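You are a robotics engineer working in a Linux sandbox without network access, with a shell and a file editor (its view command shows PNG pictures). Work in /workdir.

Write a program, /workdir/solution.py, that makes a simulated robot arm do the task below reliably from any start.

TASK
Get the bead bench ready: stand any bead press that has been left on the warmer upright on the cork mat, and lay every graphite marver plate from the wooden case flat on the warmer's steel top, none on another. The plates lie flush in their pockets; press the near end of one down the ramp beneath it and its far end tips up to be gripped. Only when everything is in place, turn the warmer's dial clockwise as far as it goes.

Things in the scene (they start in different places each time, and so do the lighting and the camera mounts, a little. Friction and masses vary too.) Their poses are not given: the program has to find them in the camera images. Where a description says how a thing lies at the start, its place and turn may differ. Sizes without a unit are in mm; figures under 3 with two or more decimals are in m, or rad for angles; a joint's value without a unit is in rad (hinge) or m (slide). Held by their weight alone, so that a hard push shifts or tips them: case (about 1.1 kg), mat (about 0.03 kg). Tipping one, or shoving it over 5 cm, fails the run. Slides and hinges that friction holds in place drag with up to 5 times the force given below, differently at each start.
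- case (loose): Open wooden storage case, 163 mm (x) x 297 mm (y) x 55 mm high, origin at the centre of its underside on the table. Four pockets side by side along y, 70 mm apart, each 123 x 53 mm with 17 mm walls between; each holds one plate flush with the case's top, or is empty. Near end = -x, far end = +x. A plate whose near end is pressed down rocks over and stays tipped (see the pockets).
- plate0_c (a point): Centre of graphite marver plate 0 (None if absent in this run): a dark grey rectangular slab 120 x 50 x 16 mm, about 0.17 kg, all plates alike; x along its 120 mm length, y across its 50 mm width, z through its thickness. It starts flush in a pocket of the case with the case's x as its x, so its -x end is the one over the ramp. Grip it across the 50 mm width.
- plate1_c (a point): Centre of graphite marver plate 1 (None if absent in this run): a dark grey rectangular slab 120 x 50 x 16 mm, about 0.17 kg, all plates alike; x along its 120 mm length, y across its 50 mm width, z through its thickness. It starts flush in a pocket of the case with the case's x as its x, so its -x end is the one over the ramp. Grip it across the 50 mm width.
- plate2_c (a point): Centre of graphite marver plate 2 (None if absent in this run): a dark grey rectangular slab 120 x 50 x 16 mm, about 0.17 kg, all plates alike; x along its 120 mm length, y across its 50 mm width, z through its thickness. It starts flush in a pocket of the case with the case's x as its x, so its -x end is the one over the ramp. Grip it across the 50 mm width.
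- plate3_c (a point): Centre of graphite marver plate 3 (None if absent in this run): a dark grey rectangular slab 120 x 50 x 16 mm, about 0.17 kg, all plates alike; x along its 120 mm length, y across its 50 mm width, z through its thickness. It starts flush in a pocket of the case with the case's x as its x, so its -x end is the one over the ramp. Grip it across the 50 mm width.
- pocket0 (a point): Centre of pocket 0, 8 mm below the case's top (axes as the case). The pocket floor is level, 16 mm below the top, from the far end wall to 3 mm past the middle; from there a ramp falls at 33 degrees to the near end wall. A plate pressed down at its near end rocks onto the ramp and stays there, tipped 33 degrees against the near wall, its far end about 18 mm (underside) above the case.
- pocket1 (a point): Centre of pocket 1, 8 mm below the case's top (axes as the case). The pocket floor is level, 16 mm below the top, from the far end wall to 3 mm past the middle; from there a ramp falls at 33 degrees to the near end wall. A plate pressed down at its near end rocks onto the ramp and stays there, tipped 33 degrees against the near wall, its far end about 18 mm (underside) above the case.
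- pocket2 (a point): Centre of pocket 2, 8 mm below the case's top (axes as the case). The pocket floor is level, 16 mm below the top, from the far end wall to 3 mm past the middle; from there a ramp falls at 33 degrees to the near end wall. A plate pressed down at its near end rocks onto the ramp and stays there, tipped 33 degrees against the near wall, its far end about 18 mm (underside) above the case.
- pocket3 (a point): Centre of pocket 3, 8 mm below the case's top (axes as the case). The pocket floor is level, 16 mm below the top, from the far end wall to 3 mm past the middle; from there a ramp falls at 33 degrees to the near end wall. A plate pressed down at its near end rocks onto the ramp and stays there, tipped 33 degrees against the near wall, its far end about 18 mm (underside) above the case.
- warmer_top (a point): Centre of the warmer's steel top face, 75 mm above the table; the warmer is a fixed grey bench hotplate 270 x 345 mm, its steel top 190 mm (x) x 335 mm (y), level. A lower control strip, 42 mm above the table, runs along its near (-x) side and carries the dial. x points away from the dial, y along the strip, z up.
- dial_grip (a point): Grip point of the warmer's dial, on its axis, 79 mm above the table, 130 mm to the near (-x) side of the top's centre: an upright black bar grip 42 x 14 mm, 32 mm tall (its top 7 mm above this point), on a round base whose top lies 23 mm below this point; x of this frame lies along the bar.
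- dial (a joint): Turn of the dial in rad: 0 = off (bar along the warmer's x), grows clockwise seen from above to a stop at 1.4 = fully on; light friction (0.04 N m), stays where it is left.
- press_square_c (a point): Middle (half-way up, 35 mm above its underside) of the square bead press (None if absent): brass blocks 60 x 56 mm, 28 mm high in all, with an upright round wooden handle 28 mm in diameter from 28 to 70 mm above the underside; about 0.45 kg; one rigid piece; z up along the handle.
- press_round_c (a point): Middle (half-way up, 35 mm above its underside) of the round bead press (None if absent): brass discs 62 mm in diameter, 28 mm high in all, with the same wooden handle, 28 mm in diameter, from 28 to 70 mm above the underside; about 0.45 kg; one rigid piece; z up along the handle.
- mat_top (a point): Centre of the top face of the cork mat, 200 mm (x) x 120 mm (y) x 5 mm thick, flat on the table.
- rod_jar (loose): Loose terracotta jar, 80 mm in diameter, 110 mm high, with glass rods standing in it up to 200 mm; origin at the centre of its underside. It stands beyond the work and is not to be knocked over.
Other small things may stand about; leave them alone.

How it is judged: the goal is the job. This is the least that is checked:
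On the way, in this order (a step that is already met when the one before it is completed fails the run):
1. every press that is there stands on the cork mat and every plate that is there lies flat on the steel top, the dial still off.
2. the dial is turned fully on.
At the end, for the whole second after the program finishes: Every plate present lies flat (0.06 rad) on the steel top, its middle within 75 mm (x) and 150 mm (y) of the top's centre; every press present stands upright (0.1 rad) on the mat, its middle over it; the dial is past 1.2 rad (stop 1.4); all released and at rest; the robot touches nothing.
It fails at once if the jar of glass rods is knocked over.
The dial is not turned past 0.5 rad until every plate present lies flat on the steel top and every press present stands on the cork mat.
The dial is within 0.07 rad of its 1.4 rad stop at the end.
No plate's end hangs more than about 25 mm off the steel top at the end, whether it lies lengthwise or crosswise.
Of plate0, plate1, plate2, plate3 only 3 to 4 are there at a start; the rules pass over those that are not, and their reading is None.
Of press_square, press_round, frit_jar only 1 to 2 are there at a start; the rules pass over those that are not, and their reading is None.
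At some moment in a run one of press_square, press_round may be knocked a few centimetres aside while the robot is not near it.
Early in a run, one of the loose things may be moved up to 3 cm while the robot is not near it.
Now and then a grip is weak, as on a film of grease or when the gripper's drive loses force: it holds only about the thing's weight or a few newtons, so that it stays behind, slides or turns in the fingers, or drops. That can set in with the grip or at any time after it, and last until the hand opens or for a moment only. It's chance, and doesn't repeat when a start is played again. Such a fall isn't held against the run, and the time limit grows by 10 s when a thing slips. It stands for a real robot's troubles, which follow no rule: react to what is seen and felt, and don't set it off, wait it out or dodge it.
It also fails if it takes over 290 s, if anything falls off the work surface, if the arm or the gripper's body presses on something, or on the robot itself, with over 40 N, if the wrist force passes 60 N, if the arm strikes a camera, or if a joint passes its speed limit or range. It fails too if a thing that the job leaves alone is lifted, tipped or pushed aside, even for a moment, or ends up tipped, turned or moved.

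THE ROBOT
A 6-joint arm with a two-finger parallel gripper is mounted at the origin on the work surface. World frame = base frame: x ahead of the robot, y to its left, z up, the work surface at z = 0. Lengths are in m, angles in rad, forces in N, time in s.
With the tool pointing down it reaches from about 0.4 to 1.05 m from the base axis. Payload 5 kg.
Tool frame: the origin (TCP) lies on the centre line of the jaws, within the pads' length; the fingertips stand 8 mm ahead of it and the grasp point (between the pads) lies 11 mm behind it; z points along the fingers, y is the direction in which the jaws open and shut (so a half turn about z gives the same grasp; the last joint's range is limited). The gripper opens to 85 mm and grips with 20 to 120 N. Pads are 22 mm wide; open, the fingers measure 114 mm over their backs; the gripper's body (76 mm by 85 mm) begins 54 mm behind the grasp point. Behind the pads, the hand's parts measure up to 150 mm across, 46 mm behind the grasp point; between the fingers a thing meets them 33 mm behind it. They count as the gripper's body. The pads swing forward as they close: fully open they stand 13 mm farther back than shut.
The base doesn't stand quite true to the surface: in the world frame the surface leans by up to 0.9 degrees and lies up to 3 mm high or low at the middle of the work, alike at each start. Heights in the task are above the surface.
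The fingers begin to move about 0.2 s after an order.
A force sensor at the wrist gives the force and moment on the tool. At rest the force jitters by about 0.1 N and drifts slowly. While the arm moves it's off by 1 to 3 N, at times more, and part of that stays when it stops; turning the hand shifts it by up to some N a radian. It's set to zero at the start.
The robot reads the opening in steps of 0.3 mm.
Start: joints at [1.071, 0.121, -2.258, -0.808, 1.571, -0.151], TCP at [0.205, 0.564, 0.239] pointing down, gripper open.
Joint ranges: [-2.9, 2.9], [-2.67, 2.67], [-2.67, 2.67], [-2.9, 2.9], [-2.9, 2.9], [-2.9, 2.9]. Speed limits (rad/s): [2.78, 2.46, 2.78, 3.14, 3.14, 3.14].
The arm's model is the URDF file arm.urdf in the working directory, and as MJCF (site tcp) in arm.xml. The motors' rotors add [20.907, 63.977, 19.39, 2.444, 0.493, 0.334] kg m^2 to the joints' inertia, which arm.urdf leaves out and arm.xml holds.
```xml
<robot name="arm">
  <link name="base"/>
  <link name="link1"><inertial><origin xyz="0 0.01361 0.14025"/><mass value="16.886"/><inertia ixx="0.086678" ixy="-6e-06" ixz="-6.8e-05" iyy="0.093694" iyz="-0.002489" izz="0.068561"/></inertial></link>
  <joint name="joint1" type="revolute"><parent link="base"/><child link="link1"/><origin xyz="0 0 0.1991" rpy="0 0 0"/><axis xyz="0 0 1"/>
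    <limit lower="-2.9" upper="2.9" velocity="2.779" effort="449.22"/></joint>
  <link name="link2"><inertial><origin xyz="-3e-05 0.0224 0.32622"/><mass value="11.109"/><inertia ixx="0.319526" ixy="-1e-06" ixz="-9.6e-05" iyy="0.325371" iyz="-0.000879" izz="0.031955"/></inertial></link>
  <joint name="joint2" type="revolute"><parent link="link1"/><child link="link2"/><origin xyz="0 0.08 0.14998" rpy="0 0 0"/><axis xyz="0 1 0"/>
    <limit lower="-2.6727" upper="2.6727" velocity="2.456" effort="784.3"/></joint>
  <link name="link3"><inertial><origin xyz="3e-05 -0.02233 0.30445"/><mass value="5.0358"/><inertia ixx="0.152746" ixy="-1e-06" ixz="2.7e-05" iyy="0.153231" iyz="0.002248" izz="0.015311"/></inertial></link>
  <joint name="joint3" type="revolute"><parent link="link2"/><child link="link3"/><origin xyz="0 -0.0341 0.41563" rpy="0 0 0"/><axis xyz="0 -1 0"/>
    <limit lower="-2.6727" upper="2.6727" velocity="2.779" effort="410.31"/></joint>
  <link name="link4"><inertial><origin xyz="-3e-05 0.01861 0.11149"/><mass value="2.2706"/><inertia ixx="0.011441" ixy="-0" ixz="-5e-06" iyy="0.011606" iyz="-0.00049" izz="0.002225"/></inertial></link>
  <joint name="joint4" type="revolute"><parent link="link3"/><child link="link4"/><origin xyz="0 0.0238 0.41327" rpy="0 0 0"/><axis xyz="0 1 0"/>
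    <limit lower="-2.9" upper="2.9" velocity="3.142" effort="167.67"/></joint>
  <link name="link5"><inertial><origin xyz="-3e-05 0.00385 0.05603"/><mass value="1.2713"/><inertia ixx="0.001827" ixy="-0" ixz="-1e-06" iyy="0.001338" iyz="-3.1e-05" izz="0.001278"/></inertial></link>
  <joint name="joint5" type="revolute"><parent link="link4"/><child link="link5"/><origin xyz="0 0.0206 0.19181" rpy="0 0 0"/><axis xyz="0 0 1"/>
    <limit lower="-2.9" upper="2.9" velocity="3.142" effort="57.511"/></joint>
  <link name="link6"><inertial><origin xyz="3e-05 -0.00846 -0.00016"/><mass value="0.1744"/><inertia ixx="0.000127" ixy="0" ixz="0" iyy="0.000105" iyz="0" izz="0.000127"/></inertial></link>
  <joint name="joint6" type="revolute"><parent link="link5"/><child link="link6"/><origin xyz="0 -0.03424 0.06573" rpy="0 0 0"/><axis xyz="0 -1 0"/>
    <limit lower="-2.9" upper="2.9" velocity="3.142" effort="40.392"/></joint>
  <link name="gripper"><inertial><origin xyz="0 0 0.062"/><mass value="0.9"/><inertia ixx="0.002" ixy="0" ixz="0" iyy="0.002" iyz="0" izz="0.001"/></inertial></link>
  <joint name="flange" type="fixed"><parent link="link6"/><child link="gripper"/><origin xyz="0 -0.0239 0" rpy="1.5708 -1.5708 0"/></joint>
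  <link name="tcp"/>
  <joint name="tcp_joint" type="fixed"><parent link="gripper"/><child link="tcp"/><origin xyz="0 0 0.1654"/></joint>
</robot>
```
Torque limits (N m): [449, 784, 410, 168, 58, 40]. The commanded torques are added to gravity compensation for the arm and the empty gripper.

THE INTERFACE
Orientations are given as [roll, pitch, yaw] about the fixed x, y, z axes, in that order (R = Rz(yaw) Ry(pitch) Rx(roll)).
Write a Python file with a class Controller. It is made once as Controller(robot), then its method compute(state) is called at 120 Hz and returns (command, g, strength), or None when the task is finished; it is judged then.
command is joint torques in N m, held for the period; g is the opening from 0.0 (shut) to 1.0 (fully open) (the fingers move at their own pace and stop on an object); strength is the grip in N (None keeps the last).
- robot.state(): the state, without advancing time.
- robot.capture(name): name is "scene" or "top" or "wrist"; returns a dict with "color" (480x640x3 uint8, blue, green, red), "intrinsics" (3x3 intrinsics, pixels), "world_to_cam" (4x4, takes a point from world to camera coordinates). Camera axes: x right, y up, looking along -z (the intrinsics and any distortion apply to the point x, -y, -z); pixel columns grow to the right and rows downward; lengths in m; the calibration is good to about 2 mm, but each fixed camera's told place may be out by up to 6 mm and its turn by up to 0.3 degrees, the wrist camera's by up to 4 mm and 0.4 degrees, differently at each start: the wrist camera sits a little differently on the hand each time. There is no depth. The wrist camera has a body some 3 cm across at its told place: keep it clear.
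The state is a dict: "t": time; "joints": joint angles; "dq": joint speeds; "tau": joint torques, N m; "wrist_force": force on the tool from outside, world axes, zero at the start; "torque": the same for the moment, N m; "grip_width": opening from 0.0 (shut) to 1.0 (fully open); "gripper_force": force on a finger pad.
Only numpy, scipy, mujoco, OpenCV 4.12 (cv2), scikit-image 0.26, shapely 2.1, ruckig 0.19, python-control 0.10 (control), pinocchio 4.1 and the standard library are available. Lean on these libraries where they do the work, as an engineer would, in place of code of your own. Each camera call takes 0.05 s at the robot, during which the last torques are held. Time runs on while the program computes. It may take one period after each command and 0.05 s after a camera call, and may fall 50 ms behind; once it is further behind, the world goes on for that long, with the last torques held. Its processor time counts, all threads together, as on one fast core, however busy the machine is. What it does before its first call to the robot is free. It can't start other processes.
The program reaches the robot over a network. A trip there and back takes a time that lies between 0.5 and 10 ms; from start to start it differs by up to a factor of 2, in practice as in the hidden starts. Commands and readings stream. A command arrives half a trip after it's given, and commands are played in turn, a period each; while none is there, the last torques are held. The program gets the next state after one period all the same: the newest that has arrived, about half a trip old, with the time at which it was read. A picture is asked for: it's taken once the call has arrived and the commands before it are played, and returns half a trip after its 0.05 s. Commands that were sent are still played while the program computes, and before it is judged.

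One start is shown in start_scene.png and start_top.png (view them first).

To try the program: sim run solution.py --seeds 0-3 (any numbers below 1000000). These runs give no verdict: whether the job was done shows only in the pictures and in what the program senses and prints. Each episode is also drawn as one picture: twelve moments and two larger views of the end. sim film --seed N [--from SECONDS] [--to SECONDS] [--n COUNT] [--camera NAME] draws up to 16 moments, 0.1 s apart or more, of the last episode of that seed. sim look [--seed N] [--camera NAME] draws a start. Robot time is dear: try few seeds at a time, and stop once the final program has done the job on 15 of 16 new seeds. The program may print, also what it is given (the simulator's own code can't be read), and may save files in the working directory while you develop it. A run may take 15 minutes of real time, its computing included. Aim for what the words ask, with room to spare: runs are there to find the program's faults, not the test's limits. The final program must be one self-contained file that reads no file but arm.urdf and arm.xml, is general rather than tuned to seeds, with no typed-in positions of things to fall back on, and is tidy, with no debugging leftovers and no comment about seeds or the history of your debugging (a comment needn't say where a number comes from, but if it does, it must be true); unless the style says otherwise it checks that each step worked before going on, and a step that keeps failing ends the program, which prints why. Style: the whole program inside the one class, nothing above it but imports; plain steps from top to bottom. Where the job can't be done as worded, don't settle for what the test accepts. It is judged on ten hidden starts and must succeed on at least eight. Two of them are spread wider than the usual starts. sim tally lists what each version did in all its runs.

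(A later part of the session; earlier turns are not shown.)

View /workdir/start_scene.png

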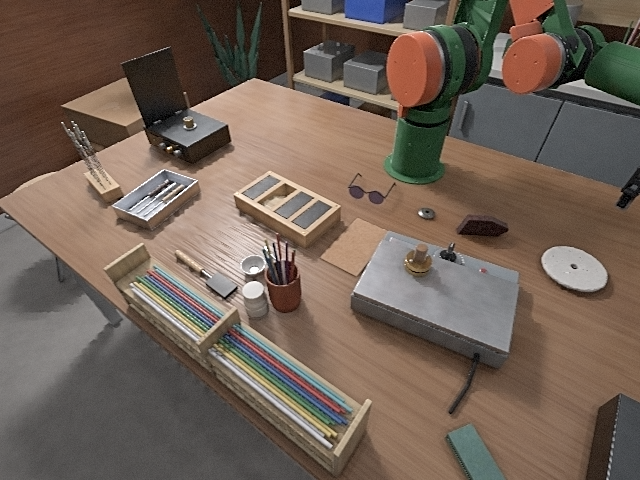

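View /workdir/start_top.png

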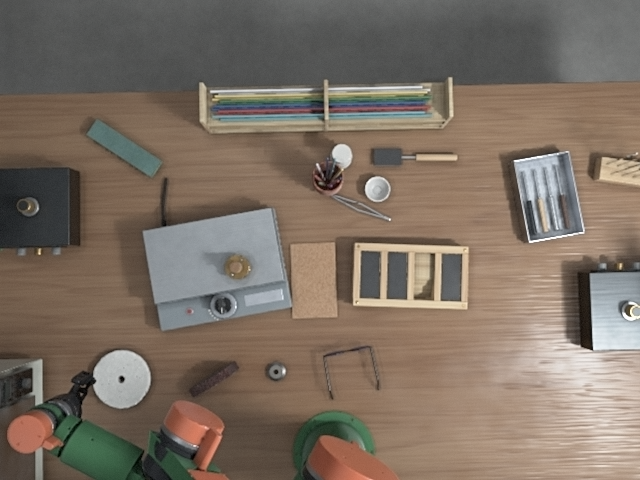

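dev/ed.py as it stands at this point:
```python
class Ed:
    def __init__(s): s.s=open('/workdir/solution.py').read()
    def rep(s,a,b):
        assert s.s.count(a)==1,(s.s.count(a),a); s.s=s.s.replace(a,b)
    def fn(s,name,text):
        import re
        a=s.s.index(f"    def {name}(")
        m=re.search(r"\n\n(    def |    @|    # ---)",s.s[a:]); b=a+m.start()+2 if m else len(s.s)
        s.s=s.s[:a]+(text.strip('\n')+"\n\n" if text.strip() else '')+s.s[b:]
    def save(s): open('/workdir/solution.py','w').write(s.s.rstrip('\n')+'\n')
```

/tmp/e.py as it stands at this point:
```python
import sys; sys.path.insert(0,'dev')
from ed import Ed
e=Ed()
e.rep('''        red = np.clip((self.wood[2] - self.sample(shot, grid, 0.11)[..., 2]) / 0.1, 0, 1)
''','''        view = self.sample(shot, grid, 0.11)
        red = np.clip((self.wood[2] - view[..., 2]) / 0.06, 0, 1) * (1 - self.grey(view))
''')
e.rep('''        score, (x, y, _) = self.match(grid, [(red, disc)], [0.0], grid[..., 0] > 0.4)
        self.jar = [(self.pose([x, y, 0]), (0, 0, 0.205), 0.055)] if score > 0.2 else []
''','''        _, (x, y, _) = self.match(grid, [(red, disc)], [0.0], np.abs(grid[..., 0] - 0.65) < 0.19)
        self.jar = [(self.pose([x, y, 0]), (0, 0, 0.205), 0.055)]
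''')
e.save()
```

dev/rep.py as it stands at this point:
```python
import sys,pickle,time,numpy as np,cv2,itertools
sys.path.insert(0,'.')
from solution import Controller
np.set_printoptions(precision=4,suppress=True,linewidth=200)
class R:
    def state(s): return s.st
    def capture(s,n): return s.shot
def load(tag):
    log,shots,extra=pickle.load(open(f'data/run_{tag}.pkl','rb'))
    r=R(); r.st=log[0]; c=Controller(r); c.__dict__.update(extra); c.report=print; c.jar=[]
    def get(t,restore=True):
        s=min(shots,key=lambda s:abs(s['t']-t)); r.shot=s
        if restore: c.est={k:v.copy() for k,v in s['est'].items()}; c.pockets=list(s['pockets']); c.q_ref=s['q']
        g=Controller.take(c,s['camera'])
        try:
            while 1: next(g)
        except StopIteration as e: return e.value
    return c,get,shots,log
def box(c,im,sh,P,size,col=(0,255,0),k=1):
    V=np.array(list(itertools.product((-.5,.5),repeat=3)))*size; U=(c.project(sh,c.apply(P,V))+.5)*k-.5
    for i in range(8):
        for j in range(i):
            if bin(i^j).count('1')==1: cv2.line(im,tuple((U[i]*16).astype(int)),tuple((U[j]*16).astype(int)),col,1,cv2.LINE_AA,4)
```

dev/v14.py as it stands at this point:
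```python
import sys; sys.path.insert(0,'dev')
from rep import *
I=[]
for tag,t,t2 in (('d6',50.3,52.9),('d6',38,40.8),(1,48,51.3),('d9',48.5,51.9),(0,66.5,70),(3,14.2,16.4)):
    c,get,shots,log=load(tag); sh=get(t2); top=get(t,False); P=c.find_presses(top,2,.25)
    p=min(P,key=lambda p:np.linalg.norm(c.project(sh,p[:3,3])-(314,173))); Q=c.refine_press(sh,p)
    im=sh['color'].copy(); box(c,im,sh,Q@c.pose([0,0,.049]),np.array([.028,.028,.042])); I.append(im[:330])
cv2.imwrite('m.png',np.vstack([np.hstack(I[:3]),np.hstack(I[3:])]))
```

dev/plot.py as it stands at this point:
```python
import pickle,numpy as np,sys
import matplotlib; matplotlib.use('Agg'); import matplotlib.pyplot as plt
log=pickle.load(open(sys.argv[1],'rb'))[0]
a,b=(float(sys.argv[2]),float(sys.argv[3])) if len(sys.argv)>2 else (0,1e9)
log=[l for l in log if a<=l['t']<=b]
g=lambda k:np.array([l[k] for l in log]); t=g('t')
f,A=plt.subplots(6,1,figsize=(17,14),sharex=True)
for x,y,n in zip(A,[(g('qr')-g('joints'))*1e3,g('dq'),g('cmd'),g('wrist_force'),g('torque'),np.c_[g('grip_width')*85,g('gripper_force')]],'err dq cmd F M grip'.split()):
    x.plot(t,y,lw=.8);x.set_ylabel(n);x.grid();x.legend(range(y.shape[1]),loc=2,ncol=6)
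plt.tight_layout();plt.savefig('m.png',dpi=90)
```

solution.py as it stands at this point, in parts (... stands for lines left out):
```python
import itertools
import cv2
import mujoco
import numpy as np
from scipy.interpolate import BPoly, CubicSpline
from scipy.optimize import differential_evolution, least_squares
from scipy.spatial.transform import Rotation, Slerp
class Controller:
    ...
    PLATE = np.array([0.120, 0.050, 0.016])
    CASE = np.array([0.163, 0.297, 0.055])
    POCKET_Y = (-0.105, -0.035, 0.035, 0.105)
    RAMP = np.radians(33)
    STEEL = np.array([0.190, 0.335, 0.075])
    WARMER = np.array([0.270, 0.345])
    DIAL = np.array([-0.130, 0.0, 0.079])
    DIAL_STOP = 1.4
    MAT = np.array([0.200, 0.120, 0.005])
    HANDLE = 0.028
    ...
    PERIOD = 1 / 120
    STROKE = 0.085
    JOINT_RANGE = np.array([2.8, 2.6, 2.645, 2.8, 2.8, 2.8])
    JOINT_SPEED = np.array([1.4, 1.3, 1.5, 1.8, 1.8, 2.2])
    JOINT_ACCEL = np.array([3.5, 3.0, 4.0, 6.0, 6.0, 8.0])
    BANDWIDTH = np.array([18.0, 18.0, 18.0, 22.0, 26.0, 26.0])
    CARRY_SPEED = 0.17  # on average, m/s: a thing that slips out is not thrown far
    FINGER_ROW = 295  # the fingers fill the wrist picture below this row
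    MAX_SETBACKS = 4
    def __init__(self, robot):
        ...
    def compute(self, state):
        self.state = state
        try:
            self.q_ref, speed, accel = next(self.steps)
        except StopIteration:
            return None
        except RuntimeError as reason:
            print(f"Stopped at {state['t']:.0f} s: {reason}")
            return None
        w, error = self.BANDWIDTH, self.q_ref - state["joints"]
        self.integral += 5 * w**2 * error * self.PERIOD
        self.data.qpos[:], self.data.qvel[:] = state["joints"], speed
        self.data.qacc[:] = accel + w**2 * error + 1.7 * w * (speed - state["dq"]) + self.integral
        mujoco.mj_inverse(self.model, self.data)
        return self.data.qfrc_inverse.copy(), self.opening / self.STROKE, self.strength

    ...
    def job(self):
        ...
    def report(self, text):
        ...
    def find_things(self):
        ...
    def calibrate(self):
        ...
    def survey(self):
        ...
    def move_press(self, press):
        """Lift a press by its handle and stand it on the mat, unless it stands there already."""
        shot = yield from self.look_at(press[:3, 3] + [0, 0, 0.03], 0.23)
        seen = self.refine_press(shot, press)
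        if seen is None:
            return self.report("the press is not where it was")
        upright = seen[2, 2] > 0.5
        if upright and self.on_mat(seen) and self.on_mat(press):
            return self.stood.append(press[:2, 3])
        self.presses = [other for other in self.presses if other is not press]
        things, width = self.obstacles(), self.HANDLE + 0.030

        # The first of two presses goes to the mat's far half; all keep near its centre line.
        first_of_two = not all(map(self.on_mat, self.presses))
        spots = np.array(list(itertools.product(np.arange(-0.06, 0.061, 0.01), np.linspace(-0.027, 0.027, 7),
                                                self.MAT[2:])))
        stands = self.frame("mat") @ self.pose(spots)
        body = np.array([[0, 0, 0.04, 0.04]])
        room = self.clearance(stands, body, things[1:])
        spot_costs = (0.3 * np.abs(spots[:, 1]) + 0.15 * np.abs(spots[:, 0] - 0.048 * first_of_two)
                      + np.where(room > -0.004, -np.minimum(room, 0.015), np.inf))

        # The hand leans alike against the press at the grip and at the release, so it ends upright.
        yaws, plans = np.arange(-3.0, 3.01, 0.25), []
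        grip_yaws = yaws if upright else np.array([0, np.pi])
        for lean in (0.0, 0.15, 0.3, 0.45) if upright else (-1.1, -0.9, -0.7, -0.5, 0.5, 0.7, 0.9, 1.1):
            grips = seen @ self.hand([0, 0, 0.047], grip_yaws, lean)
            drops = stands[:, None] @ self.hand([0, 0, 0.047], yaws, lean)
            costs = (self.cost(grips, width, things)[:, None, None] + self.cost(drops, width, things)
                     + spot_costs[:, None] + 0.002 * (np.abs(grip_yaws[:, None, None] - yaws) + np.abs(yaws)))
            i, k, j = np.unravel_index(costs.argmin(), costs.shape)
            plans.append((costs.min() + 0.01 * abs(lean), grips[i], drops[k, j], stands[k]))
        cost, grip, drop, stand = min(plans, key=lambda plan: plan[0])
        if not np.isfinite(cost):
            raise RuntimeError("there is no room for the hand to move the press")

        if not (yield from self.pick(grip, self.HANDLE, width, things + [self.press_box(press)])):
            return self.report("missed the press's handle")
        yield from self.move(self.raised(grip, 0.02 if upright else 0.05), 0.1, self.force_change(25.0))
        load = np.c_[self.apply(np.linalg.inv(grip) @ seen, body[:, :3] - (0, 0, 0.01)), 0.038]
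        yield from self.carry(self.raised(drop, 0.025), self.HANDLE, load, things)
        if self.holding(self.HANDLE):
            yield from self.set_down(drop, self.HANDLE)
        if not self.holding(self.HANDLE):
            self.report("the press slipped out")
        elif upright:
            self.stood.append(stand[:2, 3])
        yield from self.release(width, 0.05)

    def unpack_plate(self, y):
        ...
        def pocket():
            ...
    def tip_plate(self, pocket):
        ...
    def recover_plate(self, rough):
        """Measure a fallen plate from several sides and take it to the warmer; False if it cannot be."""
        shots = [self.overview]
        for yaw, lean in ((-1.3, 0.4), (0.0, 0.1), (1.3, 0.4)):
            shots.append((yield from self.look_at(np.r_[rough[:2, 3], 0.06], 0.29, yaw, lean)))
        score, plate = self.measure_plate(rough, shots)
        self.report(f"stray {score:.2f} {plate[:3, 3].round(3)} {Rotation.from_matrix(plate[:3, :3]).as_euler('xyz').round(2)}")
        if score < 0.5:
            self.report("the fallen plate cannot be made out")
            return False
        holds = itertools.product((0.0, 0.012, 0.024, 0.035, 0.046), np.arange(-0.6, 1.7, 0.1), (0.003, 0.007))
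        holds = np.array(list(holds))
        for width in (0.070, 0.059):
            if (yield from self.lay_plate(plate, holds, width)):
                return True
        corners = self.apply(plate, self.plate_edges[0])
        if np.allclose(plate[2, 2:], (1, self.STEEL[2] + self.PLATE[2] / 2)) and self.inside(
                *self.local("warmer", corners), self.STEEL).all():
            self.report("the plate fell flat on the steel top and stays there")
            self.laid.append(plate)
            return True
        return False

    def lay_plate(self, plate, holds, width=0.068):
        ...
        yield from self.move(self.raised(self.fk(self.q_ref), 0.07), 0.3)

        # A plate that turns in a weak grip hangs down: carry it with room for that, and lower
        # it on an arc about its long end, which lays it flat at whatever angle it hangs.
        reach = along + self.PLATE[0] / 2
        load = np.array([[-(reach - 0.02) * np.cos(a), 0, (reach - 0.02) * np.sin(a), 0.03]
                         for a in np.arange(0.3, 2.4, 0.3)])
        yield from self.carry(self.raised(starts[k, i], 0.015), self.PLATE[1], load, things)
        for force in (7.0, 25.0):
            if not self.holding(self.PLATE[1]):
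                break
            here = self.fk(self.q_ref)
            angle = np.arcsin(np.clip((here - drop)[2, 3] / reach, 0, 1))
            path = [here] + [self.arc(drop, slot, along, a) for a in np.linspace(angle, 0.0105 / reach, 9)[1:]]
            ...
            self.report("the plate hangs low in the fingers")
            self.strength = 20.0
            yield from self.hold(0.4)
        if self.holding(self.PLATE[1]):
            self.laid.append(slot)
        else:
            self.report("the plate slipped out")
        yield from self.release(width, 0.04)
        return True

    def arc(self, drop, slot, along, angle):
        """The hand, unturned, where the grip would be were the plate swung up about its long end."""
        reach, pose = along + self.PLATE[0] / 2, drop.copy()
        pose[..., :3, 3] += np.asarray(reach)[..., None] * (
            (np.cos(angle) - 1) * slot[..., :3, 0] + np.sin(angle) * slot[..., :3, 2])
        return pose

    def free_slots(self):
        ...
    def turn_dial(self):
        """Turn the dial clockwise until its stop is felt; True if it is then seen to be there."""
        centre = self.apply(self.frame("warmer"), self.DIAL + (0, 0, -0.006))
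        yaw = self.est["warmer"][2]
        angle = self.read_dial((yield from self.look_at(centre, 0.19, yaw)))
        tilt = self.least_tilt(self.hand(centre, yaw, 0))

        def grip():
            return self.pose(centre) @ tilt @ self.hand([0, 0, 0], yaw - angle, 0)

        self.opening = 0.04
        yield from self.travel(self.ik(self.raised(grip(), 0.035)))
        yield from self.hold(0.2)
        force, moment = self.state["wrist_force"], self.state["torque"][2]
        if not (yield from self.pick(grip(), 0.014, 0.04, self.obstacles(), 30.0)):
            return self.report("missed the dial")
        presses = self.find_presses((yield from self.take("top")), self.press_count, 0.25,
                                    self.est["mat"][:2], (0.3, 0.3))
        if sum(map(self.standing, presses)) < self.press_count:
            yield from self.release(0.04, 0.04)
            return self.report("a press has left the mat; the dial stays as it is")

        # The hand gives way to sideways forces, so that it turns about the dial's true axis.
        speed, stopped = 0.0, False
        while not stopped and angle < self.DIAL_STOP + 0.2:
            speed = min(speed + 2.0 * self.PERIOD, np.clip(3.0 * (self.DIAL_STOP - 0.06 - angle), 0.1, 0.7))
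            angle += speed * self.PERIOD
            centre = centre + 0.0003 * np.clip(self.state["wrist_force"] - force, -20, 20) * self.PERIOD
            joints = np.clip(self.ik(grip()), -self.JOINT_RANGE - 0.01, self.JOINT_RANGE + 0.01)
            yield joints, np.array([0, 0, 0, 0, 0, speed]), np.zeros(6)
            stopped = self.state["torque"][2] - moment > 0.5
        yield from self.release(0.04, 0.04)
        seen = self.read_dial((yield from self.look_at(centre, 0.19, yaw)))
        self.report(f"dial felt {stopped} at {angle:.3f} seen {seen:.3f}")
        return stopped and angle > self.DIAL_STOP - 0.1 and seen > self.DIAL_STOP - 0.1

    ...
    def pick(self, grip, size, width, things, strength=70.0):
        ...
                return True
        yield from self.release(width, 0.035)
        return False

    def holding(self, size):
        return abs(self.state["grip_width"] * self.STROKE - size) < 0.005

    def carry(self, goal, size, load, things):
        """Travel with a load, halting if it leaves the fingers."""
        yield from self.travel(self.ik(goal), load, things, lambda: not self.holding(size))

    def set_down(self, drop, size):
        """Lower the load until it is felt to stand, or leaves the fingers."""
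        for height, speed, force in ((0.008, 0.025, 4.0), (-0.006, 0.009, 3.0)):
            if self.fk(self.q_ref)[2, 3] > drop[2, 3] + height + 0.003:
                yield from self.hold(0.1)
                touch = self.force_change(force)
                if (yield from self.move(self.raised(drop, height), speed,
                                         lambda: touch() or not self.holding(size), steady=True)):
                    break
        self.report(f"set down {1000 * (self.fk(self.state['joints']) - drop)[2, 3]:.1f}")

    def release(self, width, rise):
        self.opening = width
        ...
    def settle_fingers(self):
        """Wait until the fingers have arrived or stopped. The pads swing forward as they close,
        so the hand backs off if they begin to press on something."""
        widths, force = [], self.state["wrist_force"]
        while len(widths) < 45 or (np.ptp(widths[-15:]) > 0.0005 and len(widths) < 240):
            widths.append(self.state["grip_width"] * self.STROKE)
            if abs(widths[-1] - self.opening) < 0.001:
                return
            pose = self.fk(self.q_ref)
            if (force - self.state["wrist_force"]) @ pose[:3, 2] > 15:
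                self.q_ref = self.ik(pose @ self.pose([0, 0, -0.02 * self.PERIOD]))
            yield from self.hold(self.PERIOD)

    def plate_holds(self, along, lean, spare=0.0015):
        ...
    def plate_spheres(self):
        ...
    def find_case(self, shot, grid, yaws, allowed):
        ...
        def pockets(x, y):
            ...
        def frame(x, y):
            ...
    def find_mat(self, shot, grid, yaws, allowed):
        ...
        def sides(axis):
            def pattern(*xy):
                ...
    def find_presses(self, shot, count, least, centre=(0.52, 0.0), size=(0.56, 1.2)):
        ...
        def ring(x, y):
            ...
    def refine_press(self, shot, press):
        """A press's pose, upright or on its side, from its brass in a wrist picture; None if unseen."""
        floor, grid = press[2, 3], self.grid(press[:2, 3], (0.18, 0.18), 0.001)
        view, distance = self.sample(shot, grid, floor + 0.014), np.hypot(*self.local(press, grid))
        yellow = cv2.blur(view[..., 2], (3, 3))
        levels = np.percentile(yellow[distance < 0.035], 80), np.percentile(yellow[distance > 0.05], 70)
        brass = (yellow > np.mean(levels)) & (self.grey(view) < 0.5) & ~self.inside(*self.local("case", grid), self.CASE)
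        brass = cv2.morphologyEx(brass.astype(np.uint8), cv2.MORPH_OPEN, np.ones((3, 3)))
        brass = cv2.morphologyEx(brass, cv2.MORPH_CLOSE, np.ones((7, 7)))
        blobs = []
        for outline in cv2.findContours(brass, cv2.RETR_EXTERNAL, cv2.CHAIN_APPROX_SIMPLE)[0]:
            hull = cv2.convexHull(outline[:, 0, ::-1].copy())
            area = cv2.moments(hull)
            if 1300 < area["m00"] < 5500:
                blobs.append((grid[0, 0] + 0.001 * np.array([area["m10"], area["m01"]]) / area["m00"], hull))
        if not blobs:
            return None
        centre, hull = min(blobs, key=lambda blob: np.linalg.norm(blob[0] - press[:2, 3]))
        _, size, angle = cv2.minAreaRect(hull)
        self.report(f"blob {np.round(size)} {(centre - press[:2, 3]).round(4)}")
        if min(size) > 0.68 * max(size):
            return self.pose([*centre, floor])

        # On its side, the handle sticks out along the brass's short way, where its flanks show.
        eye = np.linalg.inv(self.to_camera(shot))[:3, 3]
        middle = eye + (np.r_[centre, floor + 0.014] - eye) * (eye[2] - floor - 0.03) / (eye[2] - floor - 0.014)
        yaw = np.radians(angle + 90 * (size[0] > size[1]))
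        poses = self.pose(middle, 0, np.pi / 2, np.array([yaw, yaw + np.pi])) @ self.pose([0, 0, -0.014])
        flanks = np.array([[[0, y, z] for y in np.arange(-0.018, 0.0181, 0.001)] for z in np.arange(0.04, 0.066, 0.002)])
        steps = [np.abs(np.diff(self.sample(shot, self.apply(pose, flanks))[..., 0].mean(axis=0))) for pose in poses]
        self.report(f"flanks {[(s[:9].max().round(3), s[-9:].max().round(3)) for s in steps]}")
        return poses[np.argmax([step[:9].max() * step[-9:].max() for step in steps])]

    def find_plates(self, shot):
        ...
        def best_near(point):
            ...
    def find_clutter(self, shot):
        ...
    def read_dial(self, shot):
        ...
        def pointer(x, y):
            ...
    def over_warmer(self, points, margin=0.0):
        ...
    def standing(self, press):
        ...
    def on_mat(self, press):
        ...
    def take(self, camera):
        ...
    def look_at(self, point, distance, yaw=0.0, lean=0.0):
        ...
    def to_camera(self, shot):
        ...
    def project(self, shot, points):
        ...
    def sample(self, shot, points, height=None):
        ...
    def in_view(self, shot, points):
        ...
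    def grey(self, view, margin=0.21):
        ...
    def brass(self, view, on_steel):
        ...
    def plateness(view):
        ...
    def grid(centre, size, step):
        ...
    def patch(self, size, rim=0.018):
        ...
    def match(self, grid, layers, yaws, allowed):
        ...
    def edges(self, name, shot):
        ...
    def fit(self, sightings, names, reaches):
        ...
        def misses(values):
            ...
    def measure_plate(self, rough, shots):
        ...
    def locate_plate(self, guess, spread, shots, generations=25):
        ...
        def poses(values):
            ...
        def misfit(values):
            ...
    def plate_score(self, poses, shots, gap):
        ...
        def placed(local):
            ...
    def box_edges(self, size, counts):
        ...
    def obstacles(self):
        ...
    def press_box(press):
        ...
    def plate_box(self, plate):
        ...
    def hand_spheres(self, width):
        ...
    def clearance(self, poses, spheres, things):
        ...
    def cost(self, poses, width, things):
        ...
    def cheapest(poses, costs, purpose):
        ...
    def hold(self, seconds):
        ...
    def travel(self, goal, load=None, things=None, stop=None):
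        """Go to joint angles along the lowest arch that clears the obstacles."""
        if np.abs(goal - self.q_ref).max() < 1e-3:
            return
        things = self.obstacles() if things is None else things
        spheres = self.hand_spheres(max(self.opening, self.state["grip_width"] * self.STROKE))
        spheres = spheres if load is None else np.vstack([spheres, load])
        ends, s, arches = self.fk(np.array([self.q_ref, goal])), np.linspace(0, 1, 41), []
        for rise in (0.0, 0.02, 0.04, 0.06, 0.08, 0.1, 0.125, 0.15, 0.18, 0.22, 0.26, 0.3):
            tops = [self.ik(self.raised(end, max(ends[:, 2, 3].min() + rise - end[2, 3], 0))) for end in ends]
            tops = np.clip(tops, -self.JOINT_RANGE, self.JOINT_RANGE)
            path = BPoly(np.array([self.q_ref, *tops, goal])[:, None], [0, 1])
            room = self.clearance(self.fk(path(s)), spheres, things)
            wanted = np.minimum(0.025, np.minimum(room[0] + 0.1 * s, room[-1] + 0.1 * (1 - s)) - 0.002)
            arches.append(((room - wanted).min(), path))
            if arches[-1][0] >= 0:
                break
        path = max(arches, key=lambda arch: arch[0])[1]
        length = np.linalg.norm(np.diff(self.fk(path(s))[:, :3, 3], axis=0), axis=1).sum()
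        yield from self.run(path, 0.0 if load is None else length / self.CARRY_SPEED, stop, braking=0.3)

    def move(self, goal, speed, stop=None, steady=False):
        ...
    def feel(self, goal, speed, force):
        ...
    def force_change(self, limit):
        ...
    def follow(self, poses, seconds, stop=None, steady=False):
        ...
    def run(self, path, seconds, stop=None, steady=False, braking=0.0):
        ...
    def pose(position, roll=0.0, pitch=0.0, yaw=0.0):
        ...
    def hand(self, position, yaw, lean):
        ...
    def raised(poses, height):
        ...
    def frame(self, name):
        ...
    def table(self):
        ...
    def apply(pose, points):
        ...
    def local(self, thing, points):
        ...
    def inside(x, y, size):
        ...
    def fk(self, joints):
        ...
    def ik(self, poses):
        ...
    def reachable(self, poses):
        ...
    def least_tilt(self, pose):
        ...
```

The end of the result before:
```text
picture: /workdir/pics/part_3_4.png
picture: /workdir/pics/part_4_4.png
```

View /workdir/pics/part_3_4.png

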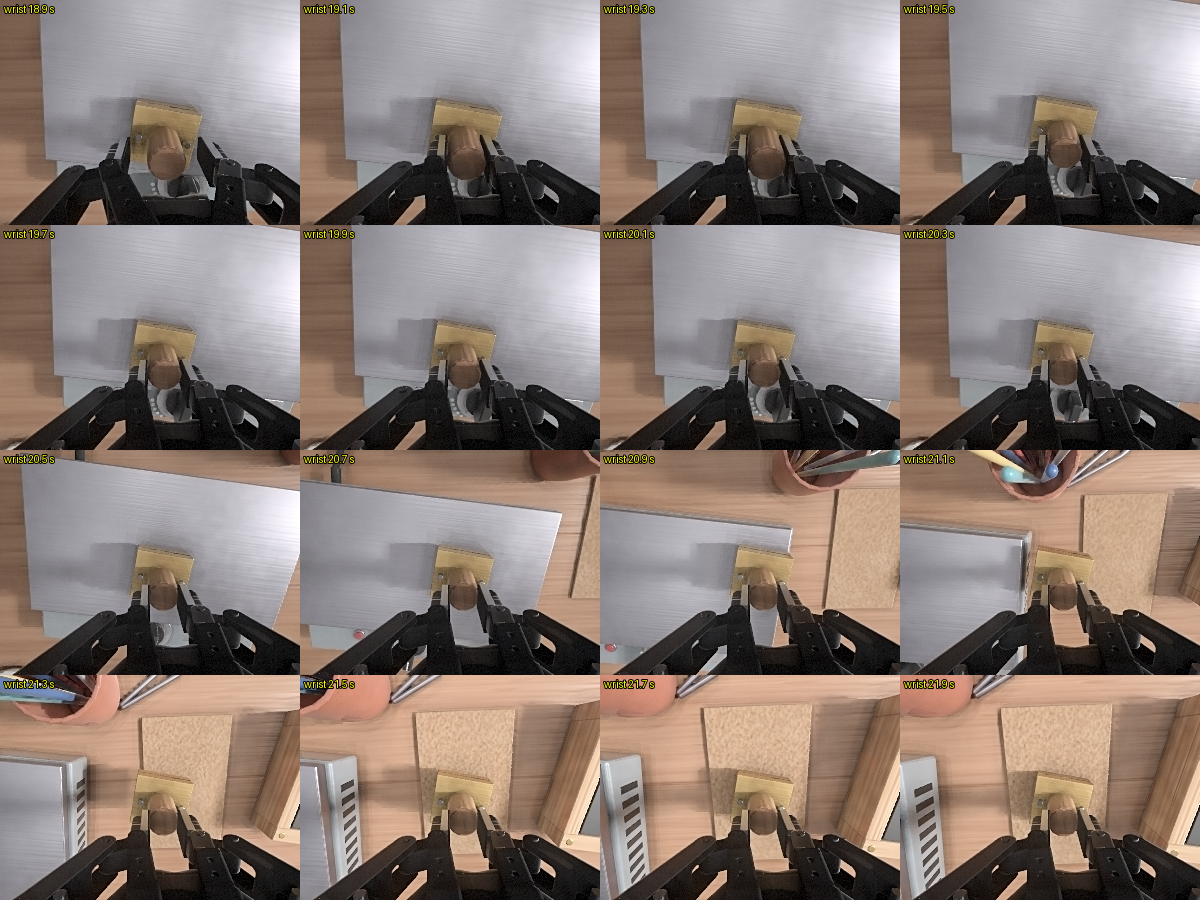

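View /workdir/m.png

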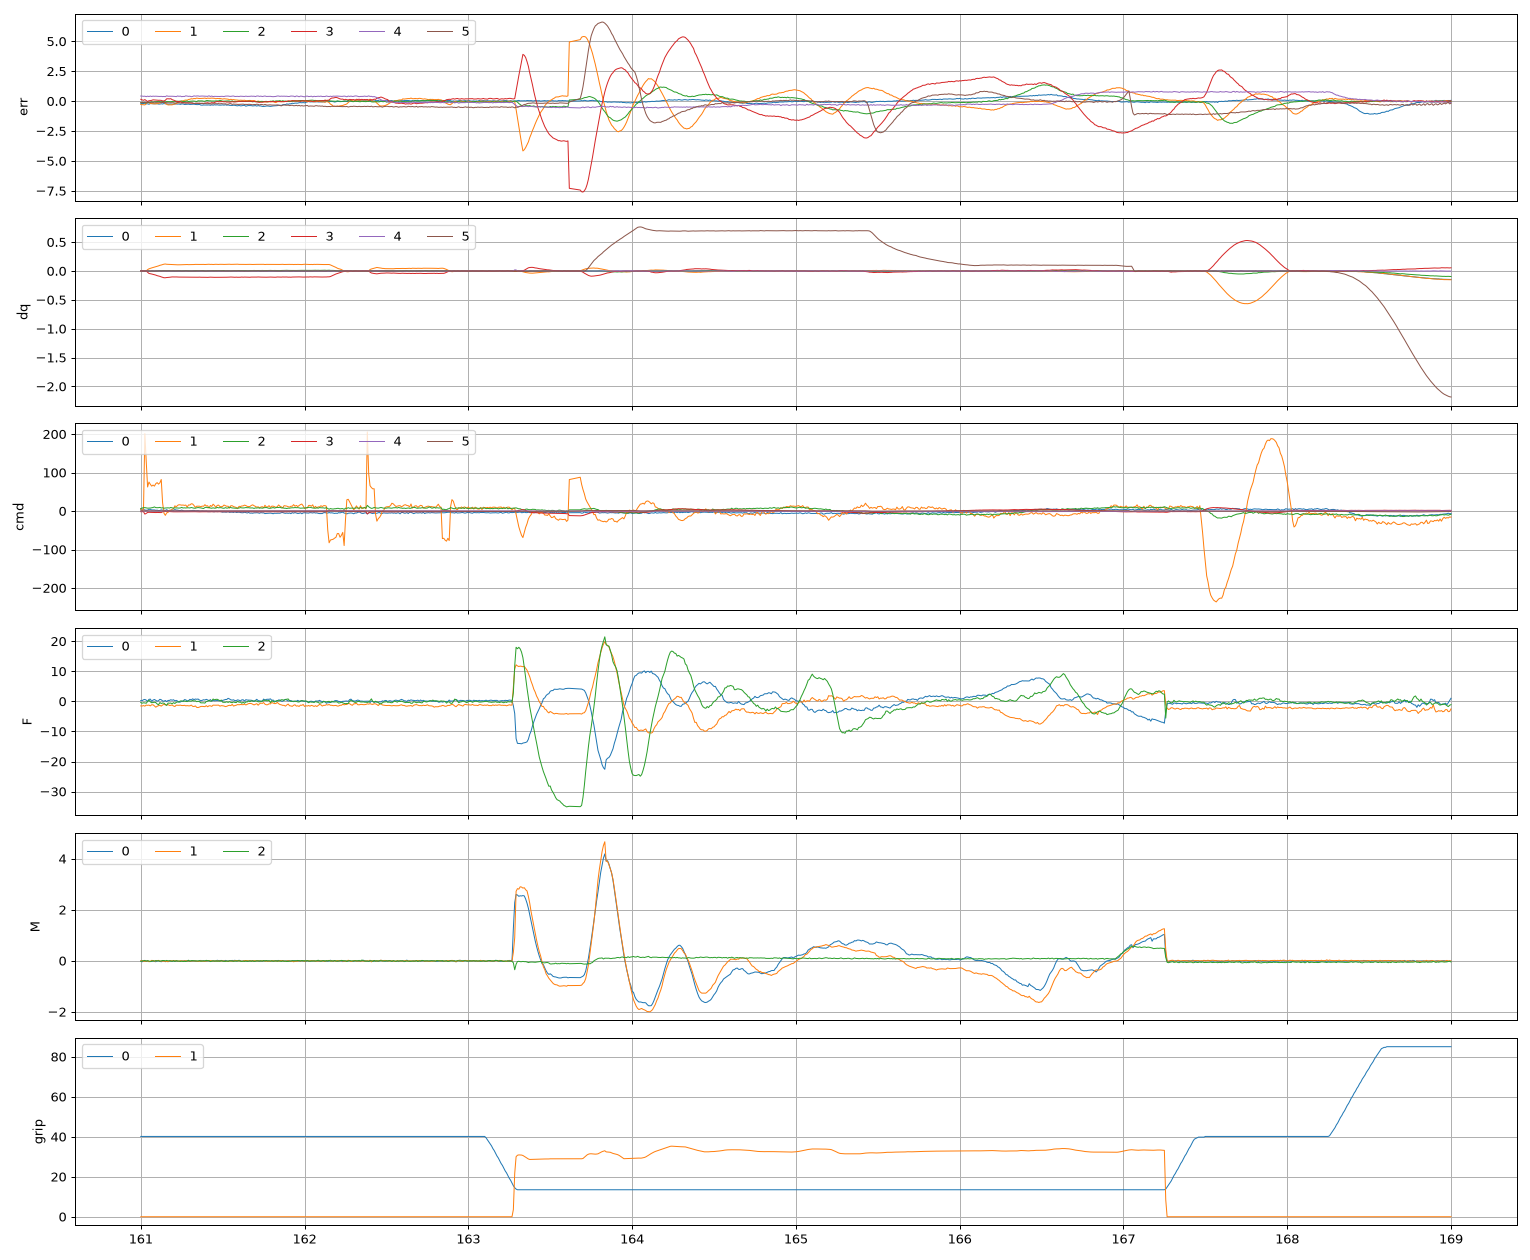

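```bash
cd /workdir; cp data/run_33.pkl data/run_k33.pkl; cat > /tmp/e.py <<'E'
import sys; sys.path.insert(0,'dev')
from ed import Ed
e=Ed()
e.rep('''        self.integral += 5 * w**2 * error * self.PERIOD
''','''        if np.linalg.norm(state["wrist_force"]) < 14:  # in contact it would only wind up the force
            self.integral += 5 * w**2 * error * self.PERIOD
''')
e.rep('@ pose[:3, 2] > 15:','@ pose[:3, 2] > 22:')
e.rep('''        speed, stopped = 0.0, False
''','''        centre, speed, stopped = self.fk(self.q_ref)[:3, 3], 0.0, False
        yield from self.hold(3 * self.PERIOD)
''')
e.rep("centre + 0.0003 *","centre + 0.0002 *")
e.fn('set_down','''
    def set_down(self, drop, size):
        """Lower the load until it is felt to stand, or leaves the fingers."""
        yield from self.hold(0.1)
        touch = self.force_change(3.0)
        yield from self.move(self.raised(drop, -0.008), 0.012, lambda: touch() or not self.holding(size), steady=True)
        self.report(f"set down {1000 * (self.fk(self.state['joints']) - drop)[2, 3]:.1f}")
''')
e.fn('carry','''
    def carry(self, goal, size, load, things):
        """Travel with a load, halting if it leaves the fingers or strikes something; True if it arrived."""
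        strike = self.force_change(20.0)
        halted = yield from self.travel(self.ik(goal), load, things, lambda: strike() or not self.holding(size))
        return not halted and self.holding(size)
''')
e.rep("        yield from self.run(path, 0.0 if load is None else length / self.CARRY_SPEED, stop, braking=0.3)","        return (yield from self.run(path, 0.0 if load is None else length / self.CARRY_SPEED, stop, braking=0.2))")
e.rep("""            return
        things = self.obstacles() if things""","""            return False
        things = self.obstacles() if things""")
a=e.s.index("        yield from self.move(self.raised(grip, 0.02 if upright"); b=e.s.index("        yield from self.release(width, 0.05)")
e.s=e.s[:a]+'''
        # In a weak grip the handle can slide 30 mm and still be held: leave that much room below.
        yield from self.move(self.raised(grip, 0.04), 0.12, self.force_change(25.0))
        load = np.c_[self.apply(np.linalg.inv(grip) @ seen, np.array([[0, 0, 0.03], [0, 0, 0.005]])), (0.038, 0.035)]
        if (yield from self.carry(self.raised(drop, 0.036), self.HANDLE, load, things)):
            yield from self.set_down(drop, self.HANDLE)
        if not self.holding(self.HANDLE):
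            self.report("the press slipped out")
        elif upright and (self.fk(self.q_ref) - drop)[2, 3] < 0.006:
            self.stood.append(stand[:2, 3])
'''+e.s[b:]
a=e.s.index("        yield from self.carry(self.raised(starts[k, i]"); b=e.s.index("        yield from self.release(width, 0.04)\n        return True")
e.s=e.s[:a]+'''        if (yield from self.carry(self.raised(starts[k, i], 0.015), self.PLATE[1], load, things)):
            yield from self.lower_plate(drop, slot, along)
        if not self.holding(self.PLATE[1]):
            self.report("the plate slipped out")
        elif (self.fk(self.q_ref) - drop)[2, 3] < 0.016:
            self.laid.append(slot)
'''+e.s[b:]
e.rep("    def arc(self,",'''    def lower_plate(self, drop, slot, along):
        """Come down the arc. If the plate's end meets the steel early, go on with a light grip."""
        reach = along + self.PLATE[0] / 2
        for force in (7.0, 25.0):
            here, touch = self.fk(self.q_ref), self.force_change(force)
            angle = np.arcsin(np.clip((here - drop)[2, 3] / reach, 0, 1))
            path = [here] + [self.arc(drop, slot, along, a) for a in np.linspace(angle, 0.014 / reach, 9)[1:]]
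            if not (yield from self.follow(path, reach * angle / 0.06,
                                           lambda: touch() or not self.holding(self.PLATE[1]), steady=True)):
                return (yield from self.set_down(drop, self.PLATE[1]))
            if not self.holding(self.PLATE[1]) or (self.fk(self.q_ref) - drop)[2, 3] < 0.016:
                return
            self.report("the plate hangs low in the fingers")
            self.strength = 20.0
            yield from self.hold(0.4)

    def arc(self,''')
e.rep('''        brass = cv2.morphologyEx(brass.astype(np.uint8), cv2.MORPH_OPEN''','''        for other in self.presses:  # the two may touch
            brass &= np.hypot(*self.local(other, grid)) >= distance
        brass = cv2.morphologyEx(brass.astype(np.uint8), cv2.MORPH_OPEN''')
e.rep("if min(size) > 0.68 * max(size):","if min(size) > 47:")
e.save()
E
python /tmp/e.py; cat > dev/v14.py <<'E'
import sys; sys.path.insert(0,'dev')
from rep import *
I=[]
for tag,t,t2,n in (('k33',72.8,75.5,2),('k33',83,80.5,2),(44,45.9,48.8,2),(1,36.8,39.8,1)):
    c,get,shots,log=load(tag); sh=get(t2); top=get(t,False); P=c.presses=c.find_presses(top,n,.25)
    p=min(P,key=lambda p:np.linalg.norm(c.project(sh,p[:3,3])-(314,173))); Q=c.refine_press(sh,p)
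    im=sh['color'].copy(); box(c,im,sh,Q@c.pose([0,0,.049]),np.array([.028,.028,.042])); I.append(im[:330])
cv2.imwrite('m.png',np.vstack([np.hstack(I[:2]),np.hstack(I[2:])]))
E
python dev/v14.py; python dev/plot.py data/run_k33.pkl 43.6 45; cp m.png m2.png; python dev/v14.py >/dev/null
```

View /workdir/m.png

View /workdir/m2.png

```text
blob [61. 65.] [-0.0015 -0.0011]
blob [61. 64.] [ 0.0014 -0.0012]
blob [63. 62.] [ 0.0001 -0.0023]
blob [57. 38.] [-0.0066 -0.0036]
flanks [(np.float32(0.01), np.float32(0.012)), (np.float32(0.127), np.float32(0.194))]
```

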